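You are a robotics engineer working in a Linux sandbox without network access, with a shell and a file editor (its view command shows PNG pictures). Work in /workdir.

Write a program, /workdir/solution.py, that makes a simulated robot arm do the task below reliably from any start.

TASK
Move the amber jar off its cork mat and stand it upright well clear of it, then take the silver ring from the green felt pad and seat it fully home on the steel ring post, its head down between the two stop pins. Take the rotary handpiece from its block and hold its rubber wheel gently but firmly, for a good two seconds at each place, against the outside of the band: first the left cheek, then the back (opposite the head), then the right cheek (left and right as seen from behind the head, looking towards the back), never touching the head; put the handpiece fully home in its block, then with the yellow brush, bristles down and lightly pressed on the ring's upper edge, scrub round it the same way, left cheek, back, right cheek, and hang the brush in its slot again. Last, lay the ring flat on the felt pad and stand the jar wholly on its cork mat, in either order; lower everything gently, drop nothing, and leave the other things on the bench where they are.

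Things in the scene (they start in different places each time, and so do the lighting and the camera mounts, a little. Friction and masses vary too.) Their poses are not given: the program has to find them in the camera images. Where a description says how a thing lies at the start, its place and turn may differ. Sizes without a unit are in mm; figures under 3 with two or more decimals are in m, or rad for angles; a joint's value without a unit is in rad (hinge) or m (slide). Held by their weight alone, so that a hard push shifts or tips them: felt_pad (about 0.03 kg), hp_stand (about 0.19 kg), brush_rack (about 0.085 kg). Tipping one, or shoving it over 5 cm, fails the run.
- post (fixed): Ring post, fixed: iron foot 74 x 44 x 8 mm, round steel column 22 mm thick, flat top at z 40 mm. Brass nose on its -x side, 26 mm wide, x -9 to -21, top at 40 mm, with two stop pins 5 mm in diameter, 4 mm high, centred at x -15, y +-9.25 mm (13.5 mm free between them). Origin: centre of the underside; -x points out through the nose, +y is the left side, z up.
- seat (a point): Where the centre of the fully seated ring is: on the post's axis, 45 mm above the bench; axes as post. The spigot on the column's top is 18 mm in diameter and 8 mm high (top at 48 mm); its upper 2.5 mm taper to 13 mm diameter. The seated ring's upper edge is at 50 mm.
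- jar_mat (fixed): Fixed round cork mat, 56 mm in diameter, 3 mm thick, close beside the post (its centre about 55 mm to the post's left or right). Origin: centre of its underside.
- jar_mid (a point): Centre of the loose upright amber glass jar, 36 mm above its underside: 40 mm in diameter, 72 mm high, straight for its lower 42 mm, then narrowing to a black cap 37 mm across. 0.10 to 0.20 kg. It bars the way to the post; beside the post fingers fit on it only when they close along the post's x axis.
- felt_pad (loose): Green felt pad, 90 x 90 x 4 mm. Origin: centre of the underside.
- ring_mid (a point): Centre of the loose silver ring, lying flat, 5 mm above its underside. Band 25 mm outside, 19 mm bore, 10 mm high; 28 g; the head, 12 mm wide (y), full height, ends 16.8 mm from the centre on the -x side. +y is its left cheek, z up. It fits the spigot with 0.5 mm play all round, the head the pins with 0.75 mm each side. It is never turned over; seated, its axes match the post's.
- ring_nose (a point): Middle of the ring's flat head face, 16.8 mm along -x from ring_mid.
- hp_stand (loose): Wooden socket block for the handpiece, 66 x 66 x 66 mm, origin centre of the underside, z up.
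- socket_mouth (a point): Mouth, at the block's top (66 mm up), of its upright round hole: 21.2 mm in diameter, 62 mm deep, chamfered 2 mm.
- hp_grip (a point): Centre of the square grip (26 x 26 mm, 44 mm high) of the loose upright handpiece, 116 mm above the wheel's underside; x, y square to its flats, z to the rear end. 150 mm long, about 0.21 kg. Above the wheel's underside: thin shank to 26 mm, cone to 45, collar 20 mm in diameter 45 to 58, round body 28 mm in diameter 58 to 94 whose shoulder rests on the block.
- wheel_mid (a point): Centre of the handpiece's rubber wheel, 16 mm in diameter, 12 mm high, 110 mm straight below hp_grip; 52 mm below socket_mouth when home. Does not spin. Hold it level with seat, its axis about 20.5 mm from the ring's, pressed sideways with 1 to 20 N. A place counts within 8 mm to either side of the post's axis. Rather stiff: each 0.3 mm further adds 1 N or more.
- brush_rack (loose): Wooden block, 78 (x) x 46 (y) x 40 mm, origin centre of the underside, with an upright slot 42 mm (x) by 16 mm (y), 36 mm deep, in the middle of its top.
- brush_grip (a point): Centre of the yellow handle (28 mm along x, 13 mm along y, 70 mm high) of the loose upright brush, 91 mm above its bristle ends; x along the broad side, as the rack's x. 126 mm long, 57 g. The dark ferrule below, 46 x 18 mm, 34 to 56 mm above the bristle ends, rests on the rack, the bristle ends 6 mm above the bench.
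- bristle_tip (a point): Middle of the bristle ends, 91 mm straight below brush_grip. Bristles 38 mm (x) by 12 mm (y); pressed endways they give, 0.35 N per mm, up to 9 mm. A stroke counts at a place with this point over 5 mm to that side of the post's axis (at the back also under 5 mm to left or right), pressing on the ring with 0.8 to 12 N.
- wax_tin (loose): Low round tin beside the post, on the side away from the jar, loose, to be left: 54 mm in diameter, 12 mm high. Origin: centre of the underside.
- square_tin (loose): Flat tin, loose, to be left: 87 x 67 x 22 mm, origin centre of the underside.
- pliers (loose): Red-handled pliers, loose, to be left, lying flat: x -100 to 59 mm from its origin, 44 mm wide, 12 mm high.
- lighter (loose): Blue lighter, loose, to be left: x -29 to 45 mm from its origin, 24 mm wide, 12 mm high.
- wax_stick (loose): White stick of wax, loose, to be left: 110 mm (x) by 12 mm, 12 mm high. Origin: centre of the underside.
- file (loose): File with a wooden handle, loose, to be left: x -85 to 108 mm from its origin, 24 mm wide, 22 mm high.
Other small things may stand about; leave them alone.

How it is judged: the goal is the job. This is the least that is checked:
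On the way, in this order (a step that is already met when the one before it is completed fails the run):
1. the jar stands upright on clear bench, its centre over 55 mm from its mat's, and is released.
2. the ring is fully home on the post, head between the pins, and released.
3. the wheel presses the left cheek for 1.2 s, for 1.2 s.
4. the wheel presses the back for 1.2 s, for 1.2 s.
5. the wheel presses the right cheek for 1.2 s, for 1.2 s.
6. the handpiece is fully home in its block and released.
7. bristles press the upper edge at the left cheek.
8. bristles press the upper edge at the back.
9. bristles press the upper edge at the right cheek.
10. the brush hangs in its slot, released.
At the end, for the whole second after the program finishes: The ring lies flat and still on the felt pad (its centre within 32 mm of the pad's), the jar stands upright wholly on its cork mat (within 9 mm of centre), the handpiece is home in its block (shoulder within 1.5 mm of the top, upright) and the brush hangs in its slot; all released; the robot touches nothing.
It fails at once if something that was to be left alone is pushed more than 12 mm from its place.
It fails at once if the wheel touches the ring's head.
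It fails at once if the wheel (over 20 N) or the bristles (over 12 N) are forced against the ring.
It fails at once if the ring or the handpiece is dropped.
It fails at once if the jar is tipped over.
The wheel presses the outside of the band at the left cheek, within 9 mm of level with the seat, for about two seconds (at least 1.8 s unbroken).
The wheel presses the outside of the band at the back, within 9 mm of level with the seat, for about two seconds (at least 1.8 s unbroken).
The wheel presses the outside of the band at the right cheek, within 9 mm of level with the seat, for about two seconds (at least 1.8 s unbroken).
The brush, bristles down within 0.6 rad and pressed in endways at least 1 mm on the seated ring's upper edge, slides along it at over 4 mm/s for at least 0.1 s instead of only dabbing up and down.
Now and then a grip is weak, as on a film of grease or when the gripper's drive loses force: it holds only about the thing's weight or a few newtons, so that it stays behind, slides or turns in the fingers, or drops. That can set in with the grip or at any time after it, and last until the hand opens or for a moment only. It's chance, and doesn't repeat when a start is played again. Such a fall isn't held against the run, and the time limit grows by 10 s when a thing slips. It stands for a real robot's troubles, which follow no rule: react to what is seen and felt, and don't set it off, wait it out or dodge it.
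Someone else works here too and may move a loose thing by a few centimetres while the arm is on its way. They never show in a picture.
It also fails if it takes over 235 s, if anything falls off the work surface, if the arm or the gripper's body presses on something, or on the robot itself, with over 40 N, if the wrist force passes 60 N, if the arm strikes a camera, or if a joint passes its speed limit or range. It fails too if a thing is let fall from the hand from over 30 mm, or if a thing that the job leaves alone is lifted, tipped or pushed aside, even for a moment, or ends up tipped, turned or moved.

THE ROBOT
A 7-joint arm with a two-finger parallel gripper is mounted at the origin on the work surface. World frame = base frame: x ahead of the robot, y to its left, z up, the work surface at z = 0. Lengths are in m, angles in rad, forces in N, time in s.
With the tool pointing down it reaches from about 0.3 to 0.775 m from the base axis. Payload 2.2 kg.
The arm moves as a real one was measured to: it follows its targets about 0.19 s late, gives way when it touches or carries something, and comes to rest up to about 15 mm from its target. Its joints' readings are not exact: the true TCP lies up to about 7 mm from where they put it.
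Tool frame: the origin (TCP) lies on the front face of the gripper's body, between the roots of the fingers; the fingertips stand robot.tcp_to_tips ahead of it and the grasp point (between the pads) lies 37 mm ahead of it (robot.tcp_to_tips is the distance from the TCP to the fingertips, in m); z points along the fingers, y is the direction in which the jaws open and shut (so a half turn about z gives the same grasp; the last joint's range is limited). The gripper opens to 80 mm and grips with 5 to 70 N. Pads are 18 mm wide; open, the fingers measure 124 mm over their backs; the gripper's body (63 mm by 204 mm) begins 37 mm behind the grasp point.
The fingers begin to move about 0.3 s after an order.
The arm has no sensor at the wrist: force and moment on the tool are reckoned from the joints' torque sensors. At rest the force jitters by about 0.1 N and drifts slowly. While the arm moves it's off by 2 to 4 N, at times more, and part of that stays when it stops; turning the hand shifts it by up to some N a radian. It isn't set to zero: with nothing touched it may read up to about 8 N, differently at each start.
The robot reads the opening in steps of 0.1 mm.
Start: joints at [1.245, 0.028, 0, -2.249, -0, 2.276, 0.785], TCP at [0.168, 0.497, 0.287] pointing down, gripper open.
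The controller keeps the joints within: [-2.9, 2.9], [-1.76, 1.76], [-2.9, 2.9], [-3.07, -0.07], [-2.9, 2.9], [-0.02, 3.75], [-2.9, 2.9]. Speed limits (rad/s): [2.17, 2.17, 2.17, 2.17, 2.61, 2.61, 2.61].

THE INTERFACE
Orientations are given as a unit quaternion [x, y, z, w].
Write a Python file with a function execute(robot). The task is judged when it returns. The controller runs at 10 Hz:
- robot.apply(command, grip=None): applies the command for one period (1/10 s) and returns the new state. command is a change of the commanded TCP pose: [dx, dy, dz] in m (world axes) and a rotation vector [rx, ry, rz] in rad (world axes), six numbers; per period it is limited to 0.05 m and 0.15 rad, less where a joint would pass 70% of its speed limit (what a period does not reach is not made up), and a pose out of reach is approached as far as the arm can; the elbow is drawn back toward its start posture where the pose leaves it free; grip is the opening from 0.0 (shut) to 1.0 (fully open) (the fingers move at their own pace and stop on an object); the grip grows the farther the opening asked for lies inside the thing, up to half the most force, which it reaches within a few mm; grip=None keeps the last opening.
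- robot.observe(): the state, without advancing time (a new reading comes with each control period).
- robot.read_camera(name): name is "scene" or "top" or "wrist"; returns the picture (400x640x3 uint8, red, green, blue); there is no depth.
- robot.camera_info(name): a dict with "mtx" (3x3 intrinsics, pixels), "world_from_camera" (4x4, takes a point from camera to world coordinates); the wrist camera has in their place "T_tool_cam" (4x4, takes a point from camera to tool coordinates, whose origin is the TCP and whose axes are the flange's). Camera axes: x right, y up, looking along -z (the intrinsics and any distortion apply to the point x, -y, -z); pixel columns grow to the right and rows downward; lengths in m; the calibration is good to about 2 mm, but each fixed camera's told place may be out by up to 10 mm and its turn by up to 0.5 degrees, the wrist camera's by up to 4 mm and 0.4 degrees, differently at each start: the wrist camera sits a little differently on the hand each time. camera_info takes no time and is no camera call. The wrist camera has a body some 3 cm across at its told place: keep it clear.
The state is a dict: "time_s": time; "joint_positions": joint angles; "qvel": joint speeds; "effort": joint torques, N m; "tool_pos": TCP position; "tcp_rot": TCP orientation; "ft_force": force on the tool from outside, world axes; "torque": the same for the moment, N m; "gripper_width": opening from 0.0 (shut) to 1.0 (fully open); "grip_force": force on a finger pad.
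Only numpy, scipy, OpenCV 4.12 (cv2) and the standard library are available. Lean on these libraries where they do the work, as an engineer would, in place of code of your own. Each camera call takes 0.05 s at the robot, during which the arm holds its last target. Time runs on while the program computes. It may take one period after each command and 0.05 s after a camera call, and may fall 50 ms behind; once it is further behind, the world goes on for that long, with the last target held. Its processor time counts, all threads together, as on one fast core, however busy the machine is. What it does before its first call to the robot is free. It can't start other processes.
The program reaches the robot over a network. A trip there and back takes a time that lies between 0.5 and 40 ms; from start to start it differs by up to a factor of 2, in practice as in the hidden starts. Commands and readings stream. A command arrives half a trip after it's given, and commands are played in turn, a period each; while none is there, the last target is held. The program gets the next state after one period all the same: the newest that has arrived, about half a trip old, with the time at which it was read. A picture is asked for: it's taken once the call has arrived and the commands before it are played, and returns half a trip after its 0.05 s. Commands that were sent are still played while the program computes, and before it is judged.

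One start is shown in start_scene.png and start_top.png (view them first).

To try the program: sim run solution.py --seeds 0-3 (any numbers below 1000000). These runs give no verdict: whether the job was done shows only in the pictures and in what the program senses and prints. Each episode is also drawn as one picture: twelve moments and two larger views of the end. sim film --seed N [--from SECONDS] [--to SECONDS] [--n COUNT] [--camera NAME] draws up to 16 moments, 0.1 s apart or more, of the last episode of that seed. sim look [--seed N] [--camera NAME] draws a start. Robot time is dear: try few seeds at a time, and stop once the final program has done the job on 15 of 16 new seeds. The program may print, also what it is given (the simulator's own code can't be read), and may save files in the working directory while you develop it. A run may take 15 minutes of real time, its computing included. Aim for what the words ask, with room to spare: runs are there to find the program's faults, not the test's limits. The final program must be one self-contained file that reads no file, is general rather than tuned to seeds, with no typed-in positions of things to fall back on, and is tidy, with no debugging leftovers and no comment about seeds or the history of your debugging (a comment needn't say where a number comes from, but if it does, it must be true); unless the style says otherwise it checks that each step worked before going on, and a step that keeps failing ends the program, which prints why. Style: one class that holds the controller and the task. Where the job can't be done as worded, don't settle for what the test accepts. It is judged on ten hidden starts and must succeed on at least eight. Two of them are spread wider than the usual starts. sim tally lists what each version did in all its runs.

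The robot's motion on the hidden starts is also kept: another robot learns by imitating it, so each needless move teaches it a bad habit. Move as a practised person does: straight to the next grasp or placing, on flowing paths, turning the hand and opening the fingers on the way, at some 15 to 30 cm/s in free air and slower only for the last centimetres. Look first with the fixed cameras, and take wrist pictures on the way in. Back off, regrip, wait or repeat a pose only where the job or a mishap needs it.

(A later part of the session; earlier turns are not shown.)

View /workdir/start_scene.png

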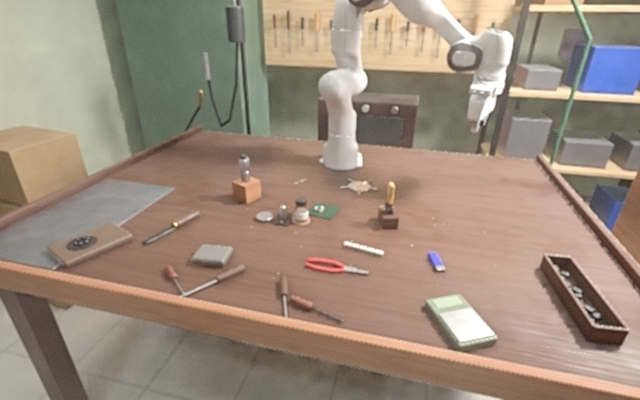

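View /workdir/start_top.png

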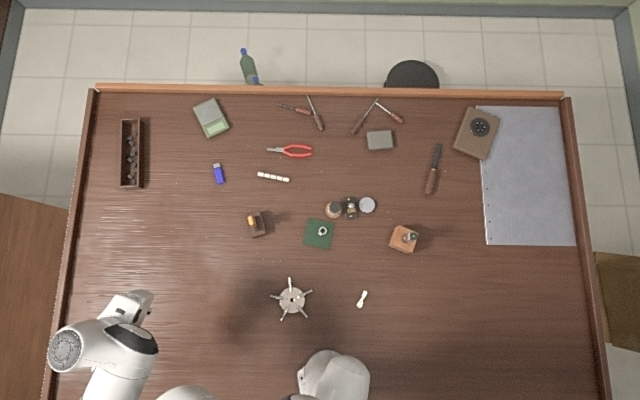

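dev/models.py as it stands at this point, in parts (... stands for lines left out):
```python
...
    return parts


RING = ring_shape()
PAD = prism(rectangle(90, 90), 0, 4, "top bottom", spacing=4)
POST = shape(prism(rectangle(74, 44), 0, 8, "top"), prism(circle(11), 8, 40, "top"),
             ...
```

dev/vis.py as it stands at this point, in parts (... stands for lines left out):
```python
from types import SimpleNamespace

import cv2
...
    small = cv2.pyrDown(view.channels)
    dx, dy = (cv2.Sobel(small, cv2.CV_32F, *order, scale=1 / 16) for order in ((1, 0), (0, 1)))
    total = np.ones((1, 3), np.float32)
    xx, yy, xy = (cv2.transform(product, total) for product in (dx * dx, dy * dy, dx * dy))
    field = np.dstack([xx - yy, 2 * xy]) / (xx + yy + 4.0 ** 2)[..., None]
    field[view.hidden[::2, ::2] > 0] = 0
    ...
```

```bash
cd /workdir/dev; python3 - <<'E'
t=open('models.py').read()
t=t[:t.index("RING = ring_shape()")]+'''def rounded(length, width, radius):
    angles = np.radians([0, 30, 60, 90])
    return np.vstack([corner + radius * np.c_[np.cos(angles + i * np.pi / 2), np.sin(angles + i * np.pi / 2)]
                      for i, corner in enumerate(rectangle(length - 2 * radius, width - 2 * radius))])


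def block_shape(base=0.0):
    return shape(prism(rectangle(66, 66), base, base + 66, spacing=4),
                 prism(circle(10.6), base + 4, base + 64, "top", hollow=True))


def rack_shape(base=0.0):
    return shape(prism(rectangle(78, 46), base, base + 40, spacing=5),
                 prism(rectangle(42, 16), base + 4, base + 40, "top", spacing=1.5, hollow=True))


RING = ring_shape()
PAD = prism(rectangle(90, 90), 0, 4, "top bottom", spacing=4)
POST = shape(prism(rectangle(74, 44), 0, 7.3, "top"), prism(circle(11), 8, 40, "top"),
             prism(circle(9), 40, 45.5, "top"), prism(circle(6.5), 45.5, 48, ""),
             prism(rectangle(12, 26, -15), 28, 39.8, "top", spacing=1.2),
             *(prism(circle(2.5, -15, y, 12), 40, 44, "top bottom") for y in (-9.25, 9.25)),
             *(prism(circle(4.2, x), 8, 10, "top") for x in (-29, 29)))
POST_WITH_RING = shape(POST, ring_shape(40))
MAT = prism(circle(28, sides=28), 0, 3, "top")
JAR = shape(prism(circle(20), 3, 42, "bottom side"), prism(circle(18.3), 58, 72))
BLOCK = block_shape()
HANDPIECE = shape(prism(circle(8), 0, 12, spacing=1.2), prism(circle(10), 45, 58, ""),
                  prism(circle(14), 58, 94, "bottom side"), prism(rounded(26, 26, 2.5), 94, 137.5),
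                  prism(circle(11.5), 138, 150, "top side"), prism(circle(4.2), 150, 152, "top"))
RACK = rack_shape()
BRUSH = shape(prism(rectangle(38, 12), 0, 34, "bottom side"), prism(rounded(46, 18, 1.5), 34, 55.5),
              prism(rounded(28, 13, 3), 56, 125))
'''
open('models.py','w').write(t)
E
cat > task.py <<'E'
from models import *
#CUT
# What is carried. Heights are above the thing's own lowest point: where it is gripped, its top, how far it must
# rise to be free of its place, and how high above the bench that place is. `period` is its symmetry about z.
THINGS = {
    "jar": SimpleNamespace(model=JAR, at_rest=JAR, grip=0.042, top=0.072, free=0.012, rest=0.003,
                           width=0.040, opening=0.062, weight=1.5, period=None),
    "ring": SimpleNamespace(model=RING, at_rest=RING, grip=0.011, top=0.010, free=0.016, rest=0.004,
                            width=0.025, opening=0.042, weight=0.3, period=2 * np.pi),
    "handpiece": SimpleNamespace(model=HANDPIECE, at_rest=shape(HANDPIECE, block_shape(-8)), grip=0.122, top=0.152,
                                 free=0.070, rest=0.008, width=0.026, opening=0.052, weight=2.1, period=np.pi / 2),
    "brush": SimpleNamespace(model=BRUSH, at_rest=shape(BRUSH, rack_shape(-6)), grip=0.098, top=0.126,
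                             free=0.046, rest=0.006, width=0.013, opening=0.040, weight=0.6, period=np.pi),
}


# ---------------------------------------------------------------- the fixed cameras

def patch(xs, ys, z):
    return np.stack(np.meshgrid(xs, ys, [z]), -1).reshape(-1, 3)


def station_colours(side):
    return [(patch([-30, 0, 30], [-16, 16], 8), (-0.3, -0.45, -0.2)),
            (patch([-16], [-4, 4], 40), (0.33, -0.35, 0.24)),
            (patch([-12, 0, 12], -55 * side + np.array([-12, 12]), 12), (0.6, -0.73, -0.35)),
            (patch([-7, 0, 7], 55 * side + np.array([-7, 7]), 75), (-0.13, -0.6, -0.24))]


# Points on each thing (mm) and how their colour differs from the bench's, in the terms of `bench_contrast`.
COLOURS = {
    "pad": [(np.vstack([patch([-38, 38], [-38, -19, 0, 19, 38], 4), patch([-19, 0, 19], [-38, 38], 4)]),
             (-0.13, -1.1, 0.17))],
    "post, jar left": station_colours(1),
    "post, jar right": station_colours(-1),
    "handpiece": [(patch([-24, 24], [-24, 0, 24], 66), (0.27, 0.02, 0.19)), (patch([-4, 4], [-4, 4], 156), (-0.1, -0.72, 0.05)),
                  (patch([0], [-4, 4], 135), (-0.05, -0.55, -0.15))],
    "brush": [(patch([-6, 0, 6], [0], z), (0.58, -0.05, 0.58)) for z in (105, 118, 130)],
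}
CELL = 0.004
BENCH = np.stack(np.meshgrid(np.arange(0.1, 0.9, CELL), np.arange(-0.7, 0.7, CELL), indexing="ij"), -1)


def bench_contrast(image):
    """Log brightness, red-green and green-blue of each pixel, less those of the bench around it."""
    def features(rgb):
        red, green, blue = cv2.split(rgb.astype(np.float32))
        light = (red + green + blue) / 3 + 10
        return cv2.merge([np.log(light), 3 * (red - green) / light, 3 * (green - blue) / light])
    return features(image) - features(cv2.medianBlur(image, 61))


def plan_view(view, image, height):
    """The image as it falls on the BENCH grid raised to a height."""
    return sample(image, project(view, np.dstack([BENCH, np.full(BENCH.shape[:2], height)])))


def colour_mismatch(view, contrast, colours, yaws):
    """For each yaw and BENCH cell: 0 where the thing's colours are all found, 1 on bare bench."""
    maps = np.zeros((len(yaws), *BENCH.shape[:2]), np.float32)
    for points, colour in colours:
        miss = np.linalg.norm(plan_view(view, contrast, points[0, 2] * MM) - np.float32(colour), axis=2)
        miss = np.minimum(miss / np.float32(np.linalg.norm(colour)), 1)
        for total, yaw in zip(maps, yaws):
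            for x, y, _ in np.round(transform(frame((0, 0, 0), yaw), points * MM) / CELL).astype(int):
                total += np.roll(miss, (-x, -y), (0, 1))
    return maps / sum(len(points) for points, _ in colours)


def distance_to_segment(points, start, end):
    along = end - start
    share = np.clip(((points - start) * along).sum(-1) / ((along * along).sum(-1) + 1e-12), 0, 1)
    return np.linalg.norm(points - start - share[..., None] * along, axis=-1)


# ---------------------------------------------------------------- the arm
# A hand pose is six numbers: the TCP's position, the lean from straight down about world x and y, and the yaw.

PERIOD = 0.1
MAX_OPENING = 0.08
GRASP_DEPTH = 0.037
FLANGE_TO_TCP = 0.066
DOWN = np.diag([1.0, -1.0, -1.0])
UP = np.array([0, 0, 1.0, 0, 0, 0])
LINKS = [(0, 0.333, 0), (0, 0, -1), (0, 0.316, 1), (0.0825, 0, 1), (-0.0825, 0.384, -1), (0, 0, 1), (0.088, 0, 1)]
# A model of the arm's give and joint friction that matches its logged free motion.
HAND_STIFFNESS = np.diag([400.0, 400, 400, 15, 15, 15])
JOINT_STIFFNESS = np.diag([40.0, 30, 50, 25, 35, 25, 10])
JOINT_FRICTION = np.array([1.35, 1.05, 1.08, 0.63, 0.76, 0.68, 0.29])
FREE_SPEED = 0.22
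NEAR_SPEED = 0.07
TOUCH_SPEED = 0.02


def tool_frame(hand):
    return frame(hand[:3], rotation=Rotation.from_rotvec([*hand[3:5], 0]).as_matrix() @ frame(0, hand[5])[:3, :3] @ DOWN)


def reachable_yaw(yaw, position):
    """The same direction, within half a turn of the middle of the last joint's range."""
    middle = np.arctan2(position[1], position[0]) + np.pi / 4
    return middle + wrap(yaw - middle)


def joint_axes(joints):
    pose, frames = np.eye(4), []
    for (a, d, twist), angle in zip(LINKS, joints):
        flat = 1 - abs(twist)
        pose = pose @ frame((a, 0, 0), rotation=[[1, 0, 0], [0, flat, -twist], [0, twist, flat]]) @ frame((0, 0, d), angle)
        frames.append(pose)
    return np.array(frames)[:, :3, 2], np.array(frames)[:, :3, 3]


def jacobian_at(axes, origins, point):
    return np.c_[np.cross(axes, point - origins), axes].T


class RingPolisher:
    """Controller, perception and task. All poses are in the frame that the arm's own readings span."""

    def __init__(self, robot):
        self.robot = robot
        self.state = robot.observe()
        self.commanded = self.tool
        self.reference = np.r_[self.tool[:3, 3], 0, 0, np.arctan2(self.tool[1, 0], self.tool[0, 0])]
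        self.goal, self.delayed, self.expected = (self.reference.copy() for _ in range(3))
        self.strokes = []
        self.last_advance, self.trim, self.feedback = np.zeros(6), np.zeros(6), np.ones(6)
        self.friction = np.zeros(7)
        self.push = np.zeros(3)
        self.touching = False
        self.opening = MAX_OPENING
        self.forces = [self.state["ft_force"]]
        self.places = {}
        self.held = None
        self.in_hand = None

    # ------------------------------------------------------------ control

    @property
    def tool(self):
        return frame(self.state["tool_pos"], rotation=Rotation.from_quat(self.state["tcp_rot"]).as_matrix())

    @property
    def width(self):
        return self.state["gripper_width"] * MAX_OPENING

    def force(self, readings=1):
        return np.mean(self.forces[-readings:], axis=0)

    def error_from(self, hand):
        turn = Rotation.from_matrix(tool_frame(hand)[:3, :3] @ self.tool[:3, :3].T)
        return np.r_[hand[:3] - self.state["tool_pos"], turn.as_rotvec()]

    def take_state(self, state):
        """Store a reading and advance the pose at which a free arm would be by now."""
        periods = (state["time_s"] - self.state["time_s"]) / PERIOD
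        self.delayed += (1 - 0.155 ** periods) * (self.reference - self.delayed)
        self.expected += (1 - 0.385 ** periods) * (self.delayed - self.expected)
        self.state = state
        self.forces.append(state["ft_force"])

    def step(self):
        """One control period: advance the strokes, and offset the target by what friction and load will cost."""
        advance = np.zeros(6)
        for stroke in self.strokes:
            advance += stroke.pop(0)
        self.strokes = [stroke for stroke in self.strokes if stroke]

        tool, error = self.tool, self.error_from(self.expected) * self.feedback
        axes, origins = joint_axes(self.state["joint_positions"])
        jacobian = jacobian_at(axes, origins, tool[:3, 3])
        flange = jacobian_at(axes, origins, transform(tool, (0, 0, -FLANGE_TO_TCP)))
        wanted = np.linalg.pinv(jacobian) @ (advance + 0.3 * error)
        self.friction += (np.sign(wanted) - self.friction) * np.minimum(abs(wanted) / 0.0056, 1)
        if not self.touching:
            limit = np.array([1.5, 1.5, 1.5, 6, 6, 6]) * 1e-3
            lag = np.linalg.norm((self.reference - self.expected)[:3])
            self.trim += 0.13 * np.clip(error, -limit, limit) / (1 + (lag / 0.01) ** 2)
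        torques = JOINT_FRICTION * self.friction + jacobian[2] * (1.2 + (THINGS[self.held].weight if self.held else 0))
        if self.held:
            torques += self.push @ jacobian_at(axes, origins, (tool @ self.in_hand)[:3, 3])[:3]
        offset = jacobian @ np.linalg.solve(flange.T @ HAND_STIFFNESS @ flange + JOINT_STIFFNESS, torques)
        offset += self.trim + 0.5 * error + 0.135 * advance
        offset[:3] += 1.2 * (advance - self.last_advance)[:3]

        target = tool_frame(self.reference + advance)
        shift = target[:3, 3] + offset[:3] - self.commanded[:3, 3]
        turn = (Rotation.from_rotvec(offset[3:]) * Rotation.from_matrix(target[:3, :3] @ self.commanded[:3, :3].T)).as_rotvec()
        shift *= min(1, 0.048 / (np.linalg.norm(shift) + 1e-12))
        turn *= min(1, 0.145 / (np.linalg.norm(turn) + 1e-12))
        self.commanded = frame(self.commanded[:3, 3] + shift,
                               rotation=Rotation.from_rotvec(turn).as_matrix() @ self.commanded[:3, :3])
        self.take_state(self.robot.apply(np.r_[shift, turn], self.opening / MAX_OPENING))
        self.reference, self.last_advance = self.reference + advance, advance

    def head_for(self, *route, speed=FREE_SPEED):
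        """Start a smooth stroke from the present goal through the given hand poses; strokes that overlap add up."""
        route = np.array([self.goal, *route])
        turn = route[-1, 3:] - route[0, 3:]
        swing = np.arctan2(route[-1, 1], route[-1, 0]) - np.arctan2(route[0, 1], route[0, 0])
        length = np.linalg.norm(np.diff(route[:, :3], axis=0), axis=1).sum()
        seconds = max(length / speed, np.sqrt(7 * length), np.linalg.norm(turn) / 0.85, abs(turn[2] - swing), 0.3)
        time = np.linspace(0, 1, int(np.ceil(seconds / PERIOD)) + 1)
        progress = time * time * (3 - 2 * time) * (len(route) - 1)
        path = np.array([np.interp(progress, np.arange(len(route)), column) for column in route.T]).T
        self.strokes.append(list(np.diff(path, axis=0)))
        self.goal = route[-1]

    def run(self, within=0.0, axes=slice(0, 3)):
        """Play the strokes to their end, or until the reference is that near the goal."""
        while self.strokes and (np.linalg.norm((self.goal - self.reference)[axes]) >= within
                                or np.linalg.norm((self.goal - self.reference)[3:]) >= 6 * within):
            self.step()

    def settle(self, tolerance, periods=10):
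        self.run()
        for _ in range(periods):
            if np.linalg.norm(self.error_from(self.goal) * [1, 1, 0.7, 0.08, 0.08, 0.04]) < tolerance:
                break
            self.step()

    def halt(self, sideways=False):
        """Drop the strokes and stay at the height reached, and if asked also where contact has led the hand."""
        self.strokes = []
        axes = slice(0 if sideways else 2, 3)
        for pose in (self.reference, self.delayed, self.expected):
            pose[axes] = self.state["tool_pos"][axes]
        self.goal = self.reference.copy()

    def safe_height(self, target):
        """The lowest TCP height at which hand and load pass over everything on the way."""
        hanging = max(self.robot.tcp_to_tips, self.in_hand[2, 3] if self.held else 0)
        height = hanging + 0.04
        tops = {name: thing.top for name, thing in THINGS.items() if name != self.held}
        for name, top in {**tops, "post": 0.05, "block": 0.066, "rack": 0.04}.items():
            place = self.places[name][:3, 3]
            distance = distance_to_segment(place[:2], self.goal[:2], target[:2])
            if distance < 0.15:
                height = max(height, place[2] + top + 0.018 + (hanging if distance < 0.1 else 0))
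        return height

    def travel(self, target, rise=0.0, opening=None, within=0.02):
        """Rise straight by `rise`, then arch over to the target; returns shortly before getting there."""
        free = self.reference[2] + rise
        height = max(self.safe_height(target), target[2], free + 0.01)
        clear = max(free, min(height - 0.015, self.safe_height(self.goal + 0.3 * (target - self.goal))))
        if rise:
            self.head_for(self.goal + UP * (height - self.goal[2]), speed=0.1 if self.held else FREE_SPEED)
            while self.reference[2] < clear:
                self.step()
        if opening:
            self.opening = opening
        self.head_for(target + UP * (height - target[2]))
        if height > target[2]:
            while self.strokes and self.height_ahead(target) > target[2] + 0.01 and np.linalg.norm((self.goal - self.reference)[:2]) > 0.03:
                self.step()
            self.run(0.12)
            self.head_for(target)
        self.run(within)

    def height_ahead(self, target):
        goal, self.goal = self.goal, self.expected
        height = self.safe_height(target)
        self.goal = goal
        return height

    def lower(self, depth, firmness, yielding=False):
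        """Creep down by at most `depth` until something pushes back; returns whether it did."""
        floor, free, felt = self.goal[2] - depth, self.force(4)[2], 0
        self.touching = True
        if yielding:
            self.feedback[:2] = 0
        while felt < 2 and self.reference[2] > floor - firmness / 700:
            self.strokes.append([-UP * TOUCH_SPEED * PERIOD])
            self.goal = self.goal - UP * TOUCH_SPEED * PERIOD
            before = self.state["tool_pos"][2]
            self.step()
            stopped = before - self.state["tool_pos"][2] < 0.25 * TOUCH_SPEED * PERIOD
            felt = felt + 1 if stopped and self.force()[2] - free > firmness - 1.5 else 0
        self.halt(sideways=yielding)
        self.feedback[:2] = 1
        return felt >= 2

    # ------------------------------------------------------------ seeing

    def survey(self):
        """Find everything roughly with the fixed cameras, and the wrist camera's true mount from the fingers."""
        views = []
        for name in ("top", "scene"):
            info = self.robot.camera_info(name)
            views.append(make_view(self.robot.read_camera(name), np.array(info["mtx"]), np.array(info["world_from_camera"])))
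        contrasts = [bench_contrast(view.image) for view in views]
        reach = np.linalg.norm(BENCH, axis=2)
        yaws, found = np.arange(-1.2, 1.21, 0.1), {}
        for name, colours in COLOURS.items():
            above = colour_mismatch(views[0], contrasts[0], colours, yaws)
            aside = colour_mismatch(views[1], contrasts[1], colours, yaws[::4]).min(0)
            score = above + 0.5 * cv2.erode(aside, np.ones((15, 11))) + (abs(reach - 0.54) > 0.26) + (BENCH[..., 0] < 0.2)
            turn, *cell = np.unravel_index(score.argmin(), score.shape)
            found[name] = (score.min() / 1.5, frame((*BENCH[tuple(cell)], 0), yaws[turn]))
        side = 1 if found["post, jar left"][0] < found["post, jar right"][0] else -1
        found["post"] = found["post, jar left" if side > 0 else "post, jar right"]
        for name in ("post", "pad", "handpiece", "brush"):
            if found[name][0] > 0.9:
                raise RuntimeError(f"the fixed cameras do not show the {name}")
            self.places[name] = found[name][1]
        self.places["mat"] = self.places["post"] @ frame((0, 0.055 * side, 0))
        self.places["block"], self.places["rack"] = (frame(self.places[name][:3, 3]) for name in ("handpiece", "brush"))
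        for name, holder in (("jar", "mat"), ("ring", "pad"), ("handpiece", "block"), ("brush", "rack")):
            self.places[name] = frame(self.places[holder][:3, 3] + (0, 0, THINGS[name].rest))
        clutter = np.linalg.norm(cv2.GaussianBlur(plan_view(views[0], contrasts[0], 0.008), (5, 5), 1) * [0.8, 1, 1], axis=2) > 0.25
        self.room = cv2.distanceTransform((~clutter).astype(np.uint8), cv2.DIST_L2, 5) * CELL

        info = self.robot.camera_info("wrist")
        self.wrist_mtx, told = np.array(info["mtx"]), np.array(info["T_tool_cam"])
        view, fingers = make_view(self.robot.read_camera("wrist"), self.wrist_mtx, told), finger_edges(self.width)
        offset, quality = max((fit(view, fingers, frame(start), [0.004] * 3 + [0.002] * 3, told[:3, 3])
                               for start in product((-0.0025, 0, 0.0025), repeat=3)), key=lambda result: result[1])
        self.mount = np.linalg.inv(offset) @ told if quality > 0.5 else told
        self.found = found

    def look(self):
        """A wrist picture with the hand, and what it holds, masked out; also measures how that sits in the fingers."""
        image = self.robot.read_camera("wrist")
        self.take_state(self.robot.observe())
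        motion = jacobian_at(*joint_axes(self.state["joint_positions"]), self.state["tool_pos"]) @ self.state["qvel"] * -0.05
        tool = frame(self.tool[:3, 3] + motion[:3], rotation=Rotation.from_rotvec(motion[3:]).as_matrix() @ self.tool[:3, :3])
        view = behind(make_view(image, self.wrist_mtx, tool @ self.mount), hand_shape(self.width), tool)
        if self.held:
            thing = THINGS[self.held]
            spread = [0.003, 0.0005, 0.002, 0.01, 0.03, 0.1 if self.held == "ring" else 0.005]
            pose, quality = fit(view, thing.model, tool @ self.in_hand, spread, (0, 0, thing.grip), (8, 6, 4, 2, 2))
            if quality > 0.3:
                self.in_hand = np.linalg.inv(tool) @ pose
            view = behind(view, thing.model, tool @ self.in_hand)
        return view

    def locate(self, view, name, model, radius=0.0, turn=0.0):
        """Update a thing's place from a wrist picture; returns whether it was seen."""
        spread = [0.01, 0.01, 0.002, 0.002, 0.002, 0.2]
        known = frame(self.places[name][:3, 3], yaw_of(self.places[name]))
        pose, quality = fit(view, model, known, spread, reaches=(8, 6, 4, 2, 2))
        if radius or quality < 0.5:
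            count = round(turn / 0.15)
            other = search(view, model, known, radius or 0.05, 0.15 * np.arange(-count, count + 1), spread)
            if other[1] > quality + 0.03:
                pose, quality = other
        if quality > 0.35:
            self.places[name] = pose
        return quality > 0.35

    # ------------------------------------------------------------ picking and placing

    def grasp_pose(self, name):
        thing, place = THINGS[name], self.places[name]
        position = transform(place, (0, 0, thing.grip)) + (0, 0, GRASP_DEPTH)
        post_yaw = yaw_of(self.places["post"])
        if name == "jar":
            yaw = post_yaw + np.pi / 2
        else:
            yaw = post_yaw + wrap(yaw_of(place) - post_yaw, thing.period)
        return np.r_[position, 0, 0, reachable_yaw(yaw, position)]

    def hand_for(self, position, yaw=None):
        """The hand pose that puts the held thing's lowest point there, upright and, if given, at that yaw."""
        carried = frame(0, rotation=DOWN) @ self.in_hand
        hand_yaw = self.goal[5] if yaw is None else reachable_yaw(yaw - yaw_of(carried), position)
        lean = np.cross((frame(0, hand_yaw) @ carried)[:3, 2], (0, 0, 1))[:2]
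        hand = np.r_[0, 0, 0, lean * (np.linalg.norm(lean) > 0.04), hand_yaw]
        hand[:3] = position - (tool_frame(hand) @ self.in_hand)[:3, 3]
        return hand

    def move_fingers(self, opening):
        self.opening, widths = opening, []
        while len(widths) < 5 or (abs(widths[-1] - widths[-2]) > 0.0005 and abs(self.width - opening) > 0.004 and len(widths) < 20):
            self.step()
            widths.append(self.width)

    def pick(self, name, first_look, second_look):
        thing = THINGS[name]
        hover = thing.top - thing.grip + 0.028
        self.travel(self.grasp_pose(name) + UP * (hover + 0.045), self.rise, thing.opening)
        if not first_look(self.look()):
            raise RuntimeError(f"the {name} is not to be seen")
        self.head_for(self.grasp_pose(name) + UP * hover)
        self.run()
        if not second_look(self.look()):
            raise RuntimeError(f"the {name} is not to be seen")
        grasp = self.grasp_pose(name)
        self.head_for(grasp + UP * (self.goal[2] - grasp[2]))
        self.run(0.004)
        self.head_for(grasp, speed=NEAR_SPEED)
        self.settle(0.001)
        self.touching = True
        self.feedback[:2] = 0
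        self.move_fingers(0.0)
        self.halt(sideways=True)
        self.feedback[:2] = 1
        self.touching = False
        if abs(self.width - thing.width) > 0.004:
            raise RuntimeError(f"the fingers missed the {name}")
        self.held, self.in_hand = name, np.linalg.inv(self.tool) @ self.places[name]
        if name != "ring":
            self.in_hand = frame(self.in_hand[:3, 3], rotation=DOWN)
        self.in_hand[1, 3] = 0
        self.rise = thing.free

    def release(self):
        thing = THINGS[self.held]
        self.places[self.held], self.held = self.tool @ self.in_hand, None
        self.move_fingers(thing.opening)
        self.touching = False
        self.rise = thing.top - thing.grip + 0.02

    def set_down(self, target, gap, firmness, yielding=False):
        self.head_for(target + UP * gap, speed=NEAR_SPEED)
        self.run(0.002)
        if not self.lower(gap + 0.006, firmness, yielding):
            raise RuntimeError(f"the {self.held} met no support")
        return self.state["tool_pos"][2] - target[2]

    # ------------------------------------------------------------ the job

    def parking_place(self):
        """The nearest patch of clear bench that the jar reaches in a straight line and where it is in nothing's way."""
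        mat, post = self.places["mat"][:2, 3], self.places["post"]
        distance = np.linalg.norm(BENCH - mat, axis=2)
        spots = BENCH[(distance > 0.085) & (distance < 0.2) & (abs(np.linalg.norm(BENCH, axis=2) - 0.54) < 0.2)]
        along = post[:2, 0]

        def room_at(points):
            cells = np.clip(np.round((points - BENCH[0, 0]) / CELL).astype(int), 0, np.array(BENCH.shape[:2]) - 1)
            return self.room[cells[:, 0], cells[:, 1]]

        heading = (spots - mat) / np.linalg.norm(spots - mat, axis=1, keepdims=True)
        margins = [room_at(spots) - 0.03] + [room_at(spots + side * 0.04 * along) - 0.012 for side in (-1, 1)]
        margins += [room_at(way) - 0.005 for way in np.linspace(mat + 0.075 * heading, spots, 5)]
        margins += [distance_to_segment(transform(post, (x, 0, 0))[:2], mat, spots) - 0.02 for x in (-0.02, 0.02)]
        pad = self.places["pad"][:2, 3]
        for yaw in (-0.5, 0, 0.5):
            across = frame(0, yaw)[:2, 1] * 0.085
            margins.append(distance_to_segment(spots, pad - across, pad + across) - 0.065)
        for name in ("handpiece", "brush"):
            tall = self.places[name][:2, 3]
            margins.append(np.linalg.norm(spots - tall, axis=1) - 0.115)
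        score = np.minimum(np.min(margins, axis=0), 0.03) - 0.12 * np.linalg.norm(spots - mat, axis=1)
        return spots[score.argmax()]

    def carry_jar(self, position):
        target = self.hand_for(position)
        height = max(target[2], self.goal[2]) + 0.018
        self.head_for(self.goal + UP * (height - self.goal[2]))
        self.run(0.008)
        self.head_for(target + UP * (height - target[2]))
        self.run(0.015)
        view = self.look()
        return view

    def park_jar(self):
        def first(view):
            self.locate(view, "post", POST, 0.035, 0.45)
            return self.locate(view, "jar", JAR, 0.055)

        def second(view):
            seen = self.locate(view, "jar", JAR)
            self.places["mat"] = self.places["jar"] @ frame((0, 0, -0.003))
            self.locate(behind(view, JAR, self.places["jar"]), "mat", MAT, 0.02)
            return seen
        self.pick("jar", first, second)
        spot = np.r_[self.parking_place(), self.places["jar"][2, 3] - 0.003]
        self.carry_jar(spot)
        print("jar", self.set_down(self.hand_for(spot), 0.005, 3.5))
        self.release()

    def seat_ring(self):
        def first(view):
            self.locate(view, "pad", PAD, 0.06, 0.75)
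            self.places["ring"] = frame(transform(self.places["pad"], (0, 0, 0.004)))
            return self.locate(view, "ring", RING, 0.045) and self.locate(view, "ring", RING, 0.004, np.pi)
        self.pick("ring", first, lambda view: self.locate(view, "ring", RING, turn=0.45))

        def seat():
            return self.hand_for(transform(self.places["post"], (0, 0, 0.04)), yaw_of(self.places["post"]))
        self.travel(seat() + UP * 0.04, self.rise, within=0.005)
        self.locate(self.look(), "post", POST, 0.015, 0.15)
        self.head_for(seat() + UP * 0.014)
        self.settle(0.002)
        self.locate(self.look(), "post", POST)
        self.head_for(seat() + UP * 0.011)
        self.settle(0.001)
        self.lower(0.015, 7, yielding=True)
        print("ring", self.error_from(seat()))
        self.release()

    def polish(self):
        self.pick("handpiece", lambda view: self.locate(view, "handpiece", THINGS["handpiece"].at_rest, 0.06, 0.75),
                  lambda view: self.locate(view, "handpiece", THINGS["handpiece"].at_rest, turn=0.3))
        self.places["block"] = self.places["handpiece"] @ frame((0, 0, -0.008))
        block_yaw = self.goal[5]

        def beside(angle, radius):
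            post = self.places["post"]
            return self.hand_for(transform(post, (radius * np.cos(angle), radius * np.sin(angle), 0.040)), yaw_of(post))
        self.travel(beside(np.pi / 2, 0.028) + UP * 0.035, self.rise, within=0.008)
        self.locate(self.look(), "post", POST_WITH_RING, 0.015)
        self.head_for(beside(np.pi / 2, 0.026), speed=NEAR_SPEED)
        previous = None
        for angle in (np.pi / 2, 0, -np.pi / 2):
            if previous is not None:
                self.head_for(*(beside(a, 0.027) for a in np.linspace(previous, angle, 8)), speed=0.045)
            self.settle(0.002)
            self.locate(self.look(), "post", POST_WITH_RING)
            self.press(beside(angle, 0.0205), -self.places["post"][:3, :3] @ (np.cos(angle), np.sin(angle), 0))
            previous = angle
        self.head_for(beside(previous, 0.028))
        self.run(0.003)
        self.put_away("block", BLOCK, block_yaw)

    def press(self, contact, inward):
        self.head_for(contact, speed=0.015)
        self.step()
        self.step()
        free = self.force(3)
        self.touching = True
        push, held = 0.0, 0
        for i in range(50):
            self.step()
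            felt = (free - self.force()) @ inward
            push = np.clip(push + 0.25 * (4.5 - felt), 0, 9)
            self.push = push * inward
            held = held + 1 if felt > 2.5 else 0
            if held == 15:
                self.locate(self.look(), "post", POST_WITH_RING)
            if held > 21:
                break
        print("press", i, push, felt)
        for share in (0.6, 0.3, 0.0):
            self.push = share * push * inward
            self.step()
        self.touching = False

    def put_away(self, holder, model, hand_yaw):
        thing = THINGS[self.held]

        def home():
            place = self.places[holder]
            return self.hand_for(transform(place, (0, 0, thing.rest)), hand_yaw + wrap(yaw_of(place) - hand_yaw, thing.period))
        self.travel(home() + UP * (thing.free + 0.02), 0.02, within=0.005)
        self.locate(self.look(), holder, model, turn=0.3)
        self.head_for(home() + UP * (thing.free - 0.002))
        self.settle(0.002)
        self.locate(self.look(), holder, model, turn=0.3)
        self.head_for(home() + UP * (thing.free - 0.007))
        self.settle(0.001)
        print(holder, self.set_down(home(), 0.008, 4, yielding=True))
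        self.release()

    def scrub(self):
        self.pick("brush", lambda view: self.locate(view, "brush", THINGS["brush"].at_rest, 0.06, 1.5),
                  lambda view: self.locate(view, "brush", THINGS["brush"].at_rest, turn=0.3))
        self.places["rack"] = self.places["brush"] @ frame((0, 0, -0.006))
        rack_yaw = self.goal[5]

        def over(angle, height):
            post = self.places["post"]
            return self.hand_for(transform(post, (0.011 * np.cos(angle), 0.011 * np.sin(angle), 0.05 + height)), yaw_of(post))
        self.travel(over(1.9, 0.035), self.rise, within=0.005)
        self.locate(self.look(), "post", POST_WITH_RING, 0.015)
        self.head_for(over(1.9, -0.0055), speed=0.04)
        self.settle(0.002, 4)
        self.look()
        self.head_for(*(over(a, -0.0055) for a in np.linspace(1.9, -1.9, 20)[1:]), speed=0.014)
        self.settle(0.002, 4)
        self.look()
        self.put_away("rack", RACK, rack_yaw)

    def return_ring(self):
        def on_post(view):
            seen = self.locate(view, "post", POST_WITH_RING, 0.01)
            self.places["ring"] = self.places["post"] @ frame((0, 0, 0.04))
            return seen
        self.pick("ring", on_post, on_post)

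        def target():
            return self.hand_for(transform(self.places["pad"], (0, 0, 0.004)))
        self.travel(target() + UP * 0.05, self.rise, within=0.01)
        self.locate(self.look(), "pad", PAD, turn=0.3)
        print("ring", self.set_down(target(), 0.005, 3))
        self.release()

    def return_jar(self):
        self.pick("jar", lambda view: self.locate(view, "jar", JAR, 0.055), lambda view: self.locate(view, "jar", JAR))
        spot = transform(self.places["mat"], (0, 0, 0.003))
        self.locate(self.carry_jar(spot), "mat", MAT, 0.005)
        print("jar", self.set_down(self.hand_for(spot), 0.005, 3.5))
        self.release()
        self.head_for(self.goal + UP * 0.08)
        self.run()
        view = self.look()
        self.locate(view, "jar", JAR)
        self.locate(behind(view, JAR, self.places["jar"]), "mat", MAT)

    def do_job(self):
        self.survey()
        self.rise = 0.0
        for stage in (self.park_jar, self.seat_ring, self.polish, self.scrub, self.return_ring, self.return_jar):
            stage()


def execute(robot):
    cv2.setNumThreads(1)
    try:
        RingPolisher(robot).do_job()
    except RuntimeError as trouble:
        print(f"Stopped: {trouble}")
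E
sed -i 's/^from types import/from itertools import product\nfrom types import/; s/cv2.transform(product, total) for product in/cv2.transform(term, total) for term in/' vis.py
cat > hook.py <<'E'

# ---- dev logging
import pickle as _pk, traceback as _tb
_L=dict(steps=[],pics=[],fits=[]);_S={}
class _Proxy:
    def __init__(s,r): s.r=r; s.tcp_to_tips=r.tcp_to_tips; s.observe=r.observe; s.camera_info=r.camera_info
    def apply(s,c,g=None):
        o=_S['o']
        if 'tamper' in globals(): g=tamper(o,g)
        st=s.r.apply(c,g); _L['steps'].append((st,o.reference.copy(),o.expected.copy(),np.array(c),g,o.held,o.push.copy(),o.touching)); return st
    def read_camera(s,n):
        im=s.r.read_camera(n); _L['pics'].append((n,im,s.r.observe(),s.r.camera_info(n))); return im
_fit,_search,_print=fit,search,print;_depth=[0]
def print(*a): _print('[%.1f]'%_S['o'].state['time_s'],*a)
def _name(m):
    for k,v in globals().items():
        if v is m: return k
    for k,v in THINGS.items():
        if v.at_rest is m: return 'rest:'+k
def _rec(kind,view,model,p0,r):
    if _name(model): _L['fits'].append(dict(kind=kind,name=_name(model),pic=[i for i,p in enumerate(_L['pics']) if p[1] is view.image][0],cam=view.pose,mtx=view.mtx,hidden=view.hidden,start=p0,pose=r[0],q=r[1],held=_S['o'].held,mount=getattr(_S['o'],'mount',None)))
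def fit(view,model,pose,*a,**k):
    r=_fit(view,model,pose,*a,**k)
    if not _depth[0]: _rec('fit',view,model,pose,r)
    return r
def search(view,model,pose,*a,**k):
    _depth[0]+=1; r=_search(view,model,pose,*a,**k); _depth[0]-=1; _rec('search',view,model,pose,r); return r
_init=RingPolisher.__init__
def _i(self,r): _S['o']=self; _init(self,r)
RingPolisher.__init__=_i
_exec=execute
def execute(robot):
    np.set_printoptions(precision=4,suppress=True,linewidth=200)
    try: _exec(_Proxy(robot))
    except Exception: _print(_tb.format_exc())
    finally:
        n='/workdir/data/run_%d.pkl'%int(abs(robot.camera_info('top')['world_from_camera'][0][3])*1e7)
        _pk.dump(_L,open(n,'wb')); _print('LOG',n)
E
cat > go.sh <<'E'
#!/bin/bash
# go.sh seeds [extra file]
cd /workdir/dev
[ -f task.py ] && (cat vis.py; for f in models.py task.py; do echo; sed '1,/#CUT/d' $f; done) > ../solution.py
cat ../solution.py hook.py $2 > logged.py
cd ..; sim run dev/logged.py --seeds $1 > /tmp/o.txt; grep -v LOG /tmp/o.txt
python3 - <<'P'
import re,os
for b in re.split(r'(?m)^(?=seed \d+:)',open('/tmp/o.txt').read()):
    m=re.search(r'seed (\d+):.*?LOG (\S+)',b,re.S)
    if m: os.rename(m[2],'/workdir/data/r%s.pkl'%m[1])
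P
E
chmod +x go.sh
cat > fits.py <<'E'
import sys; sys.path.insert(0,'/workdir')
from dbg import *; import solution as V
L=load('r'+sys.argv[1]);t0,t1=(map(float,sys.argv[2:4]) if len(sys.argv)>2 else (0,999));ims=[];np.set_printoptions(precision=1)
for f in L['fits']:
    _,im,s,_=L['pics'][f['pic']];t=s['time_s']
    if not t0<=t<=t1: continue
    n=f['name'];m=V.THINGS[n[5:]].at_rest if ':' in n else getattr(V,n);v=V.make_view(im,f['mtx'],f['cam']);v.hidden=f['hidden'];P=f['pose']
    h=''
    if f['held'] and f['held'].upper()==n:
        H=V.frame(0,rotation=V.DOWN)@f['mount']@np.linalg.inv(f['cam'])@P;h='HAND %s %s'%(H[:3,3]*1e3,np.degrees(cv2.Rodrigues(H[:3,:3])[0].ravel()))
    print('%.1f %-6s %-15s q%.2f'%(t,f['kind'],n,f['q']),P[:3,3]*1e3,'%.1f'%np.degrees(V.yaw_of(P)),'d',(P-f['start'])[:3,3]*1e3,h)
    o=overlay(V,v,[(m,P)],300,40);cv2.putText(o,'%.1f %s %s %.2f'%(t,f['kind'][0],n,f['q']),(3,14),0,.5,(255,255,0),1);ims.append(o)
mont(ims[:56],7 if len(ims)>20 else 5,'/tmp/a.png')
E
cat > steps.py <<'E'
import sys; sys.path.insert(0,'/workdir')
from u import *; import solution as V
from scipy.spatial.transform import Rotation as R
L=load('r'+sys.argv[1]);a=list(map(float,sys.argv[2:]));np.set_printoptions(precision=1,floatmode='fixed',sign=' ')
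for t0,t1 in zip(a[::2],a[1::2]):
  for s,ref,ex,c,g,held,push,tc in L['steps']:
    if t0<=s['time_s']<=t1: print('%.1f'%s['time_s'],s['tool_pos']*1e3,'e',(ex[:3]-s['tool_pos'])*1e3,np.degrees((R.from_matrix(V.tool_frame(ex)[:3,:3])*R.from_quat(s['tcp_rot']).inv()).as_rotvec()),'F',s['ft_force'],'w%.1f g%.0f'%(s['gripper_width']*80,s['grip_force']),'p%.1f'%np.linalg.norm(push),'T'*tc)
  print()
E
time ./go.sh 0; python3 fits.py 0
```

View /tmp/a.png

```text
seed 0: ran (47.42 s, 0.51 s of it while the program computed)
  peaks (forces smoothed over 0.04 s; joint_speed as a share of its limit): {'wrist_N': 17.71, 'joint_speed': 0.39}
  printed:
    [9.2] jar 0.0019421887159540158
    [18.5] ring [ 0.0011 -0.0004  0.001  -0.0034  0.0004  0.    ]
    [30.4] press 28 8.256165496429295 4.484504787551543
    [35.5] press 31 9.0 2.887598432848297
    [40.2] press 25 6.809880797686057 4.024564384557658
    [46.1] Stopped: the handpiece met no support
seed 0 drawn, picture: /workdir/pics/film_20_0.png
1 run
3.5 fit    POST            q0.36 [589.4  57.    0.3] -24.3 d [-2.6 -3.   0.3] 
3.5 search POST            q0.75 [588.2  53.6   0.2] -17.8 d [-3.8 -6.4  0.2] 
3.5 fit    JAR             q0.40 [569.    8.9   2.6] -12.4 d [-1.5 -0.5 -0.4] 
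3.5 search JAR             q0.70 [569.7   0.7   2.4] 4.8 d [-0.8 -8.6 -0.6] 
4.2 fit    JAR             q0.67 [567.6   3.1   3.2] 1.8 d [-2.2  2.3  0.8] 
4.2 fit    MAT             q0.86 [570.    1.5   0.7] 1.7 d [ 2.4 -1.5  0.4] 
4.2 search MAT             q0.86 [570.    1.5   0.7] 0.7 d [ 2.4 -1.6  0.5] 
8.1 fit    JAR             q0.54 [643.9 -15.   27.2] 72.0 d [0.3 0.7 1.5] HAND [  0.2  -0.1 -76.6] [ 0.   1.3 -0. ]
11.8 fit    PAD             q0.77 [495.  -96.6   2.8] -12.2 d [-1.  -4.6  2.8] 
11.8 search PAD             q0.78 [495.  -96.7   2.7] -12.1 d [-1.  -4.7  2.7] 
11.8 fit    RING            q0.85 [492.1 -92.4   5.2] -1.7 d [-2.9  4.2 -1.6] 
11.8 search RING            q0.85 [492.1 -92.4   5.2] -1.6 d [-2.9  4.2 -1.6] 
11.8 fit    RING            q0.85 [491.7 -92.6   4.6] -1.7 d [-0.4 -0.2 -0.6] 
11.8 search RING            q0.85 [491.7 -92.6   4.6] -1.7 d [-0.4 -0.2 -0.6] 
12.6 fit    RING            q0.86 [492.9 -89.5   4.9] -1.2 d [1.2 3.1 0.2] 
15.8 fit    RING            q0.75 [570.4  33.8  83. ] -14.9 d [-0.2 -0.5  0.4] HAND [ -0.9  -0.5 -47.7] [-0.3  1.2  0.5]
15.8 fit    POST            q0.30 [590.   53.5   4.7] -12.8 d [ 1.8 -0.1  4.5] 
15.8 search POST            q0.68 [586.6  59.    1.7] -17.5 d [-1.6  5.4  1.5] 
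16.9 fit    RING            q0.73 [586.5  59.6  54.5] -17.4 d [-0.2 -0.1 -0.3] HAND [ -1.1  -0.6 -48. ] [-0.3  1.4  0.4]
16.9 fit    POST            q0.73 [586.5  58.    2.4] -17.1 d [-0.1 -0.9  0.7] 
20.9 fit    rest:handpiece  q0.51 [465.6 366.6   9.1] 7.9 d [-2.4 -1.4  1.1] 
20.9 search rest:handpiece  q0.56 [466.7 366.   10. ] 9.7 d [-1.3 -2.   2. ] 
21.6 fit    rest:handpiece  q0.57 [466.5 366.1  10.9] 11.9 d [-0.1  0.1  0.9] 
26.2 fit    HANDPIECE       q0.66 [578.7 108.2  76.7] -14.7 d [-1.5  0.8 -2.8] HAND [  -1.9    0.4 -161.1] [-0.1  0.   0. ]
26.2 fit    POST_WITH_RING  q0.44 [586.1  56.4   2.8] -17.8 d [-0.4 -1.6  0.4] 
26.2 search POST_WITH_RING  q0.75 [591.4  54.1   1. ] -17.7 d [ 4.8 -3.9 -1.4] 
27.2 fit    HANDPIECE       q0.62 [598.9  79.   40.4] -17.5 d [-0.4 -0.2 -0.5] HAND [  -2.2    0.1 -161.6] [-0.3  0.1  0. ]
27.2 fit    POST_WITH_RING  q0.81 [589.3  55.1   1.6] -17.7 d [-2.   1.   0.6] 
29.7 fit    HANDPIECE       q0.63 [597.2  71.5  40.1] -17.8 d [ 1.1  0.2 -0.8] HAND [  -1.2    0.6 -162.5] [-0.2 -0.1  0. ]
29.7 fit    POST_WITH_RING  q0.74 [588.8  55.3   3.1] -17.4 d [-0.5  0.2  1.4] 
32.1 fit    HANDPIECE       q0.56 [614.4  47.9  41.5] -17.5 d [-0.9  0.8 -0.3] HAND [  -2.3    1.2 -162.8] [-0.   0.6  0. ]
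32.1 fit    POST_WITH_RING  q0.92 [588.5  54.3   2.5] -17.4 d [-0.3 -0.9 -0.6] 
34.8 fit    HANDPIECE       q0.54 [604.2  49.9  39.7] -17.3 d [ 0.7 -0.2 -1.3] HAND [  -1.6    1.2 -164.1] [0.  0.2 0. ]
34.8 fit    POST_WITH_RING  q0.89 [588.4  54.8   1.7] -17.4 d [-0.1  0.5 -0.8] 
37.3 fit    HANDPIECE       q0.62 [578.9  29.7  42.1] -17.2 d [-1.4 -0.4 -0.1] HAND [  -2.8    0.5 -164.3] [-0.3  0.6  0. ]
37.3 fit    POST_WITH_RING  q0.72 [587.4  56.3   1.5] -18.5 d [-1.   1.5 -0.2] 
39.5 fit    HANDPIECE       q0.58 [580.6  37.7  43.1] -18.5 d [-0.9 -0.8  0. ] HAND [  -3.5   -0.6 -164.3] [-0.7  0.9  0.1]
39.5 fit    POST_WITH_RING  q0.73 [588.2  57.1   1.6] -19.1 d [0.8 0.8 0.1] 
42.8 fit    HANDPIECE       q0.65 [472.7 345.1  99.7] 10.1 d [ 0.2  0.6 -1.1] HAND [  -3.2   -0.  -165.4] [-0.5  0.8  0.1]
42.8 fit    BLOCK           q0.75 [467.9 366.6   4.1] 10.1 d [1.4 0.5 1.2] 
43.5 fit    HANDPIECE       q0.62 [468.2 366.9  81.5] 10.1 d [0.3 0.2 0. ] HAND [  -2.9    0.2 -165.4] [-0.4  0.4  0.1]
43.5 fit    BLOCK           q0.81 [468.6 365.6   5.2] 10.3 d [ 0.6 -0.9  1.1] 

real	1m25.944s
user	0m0.098s
sys	0m0.017s
```

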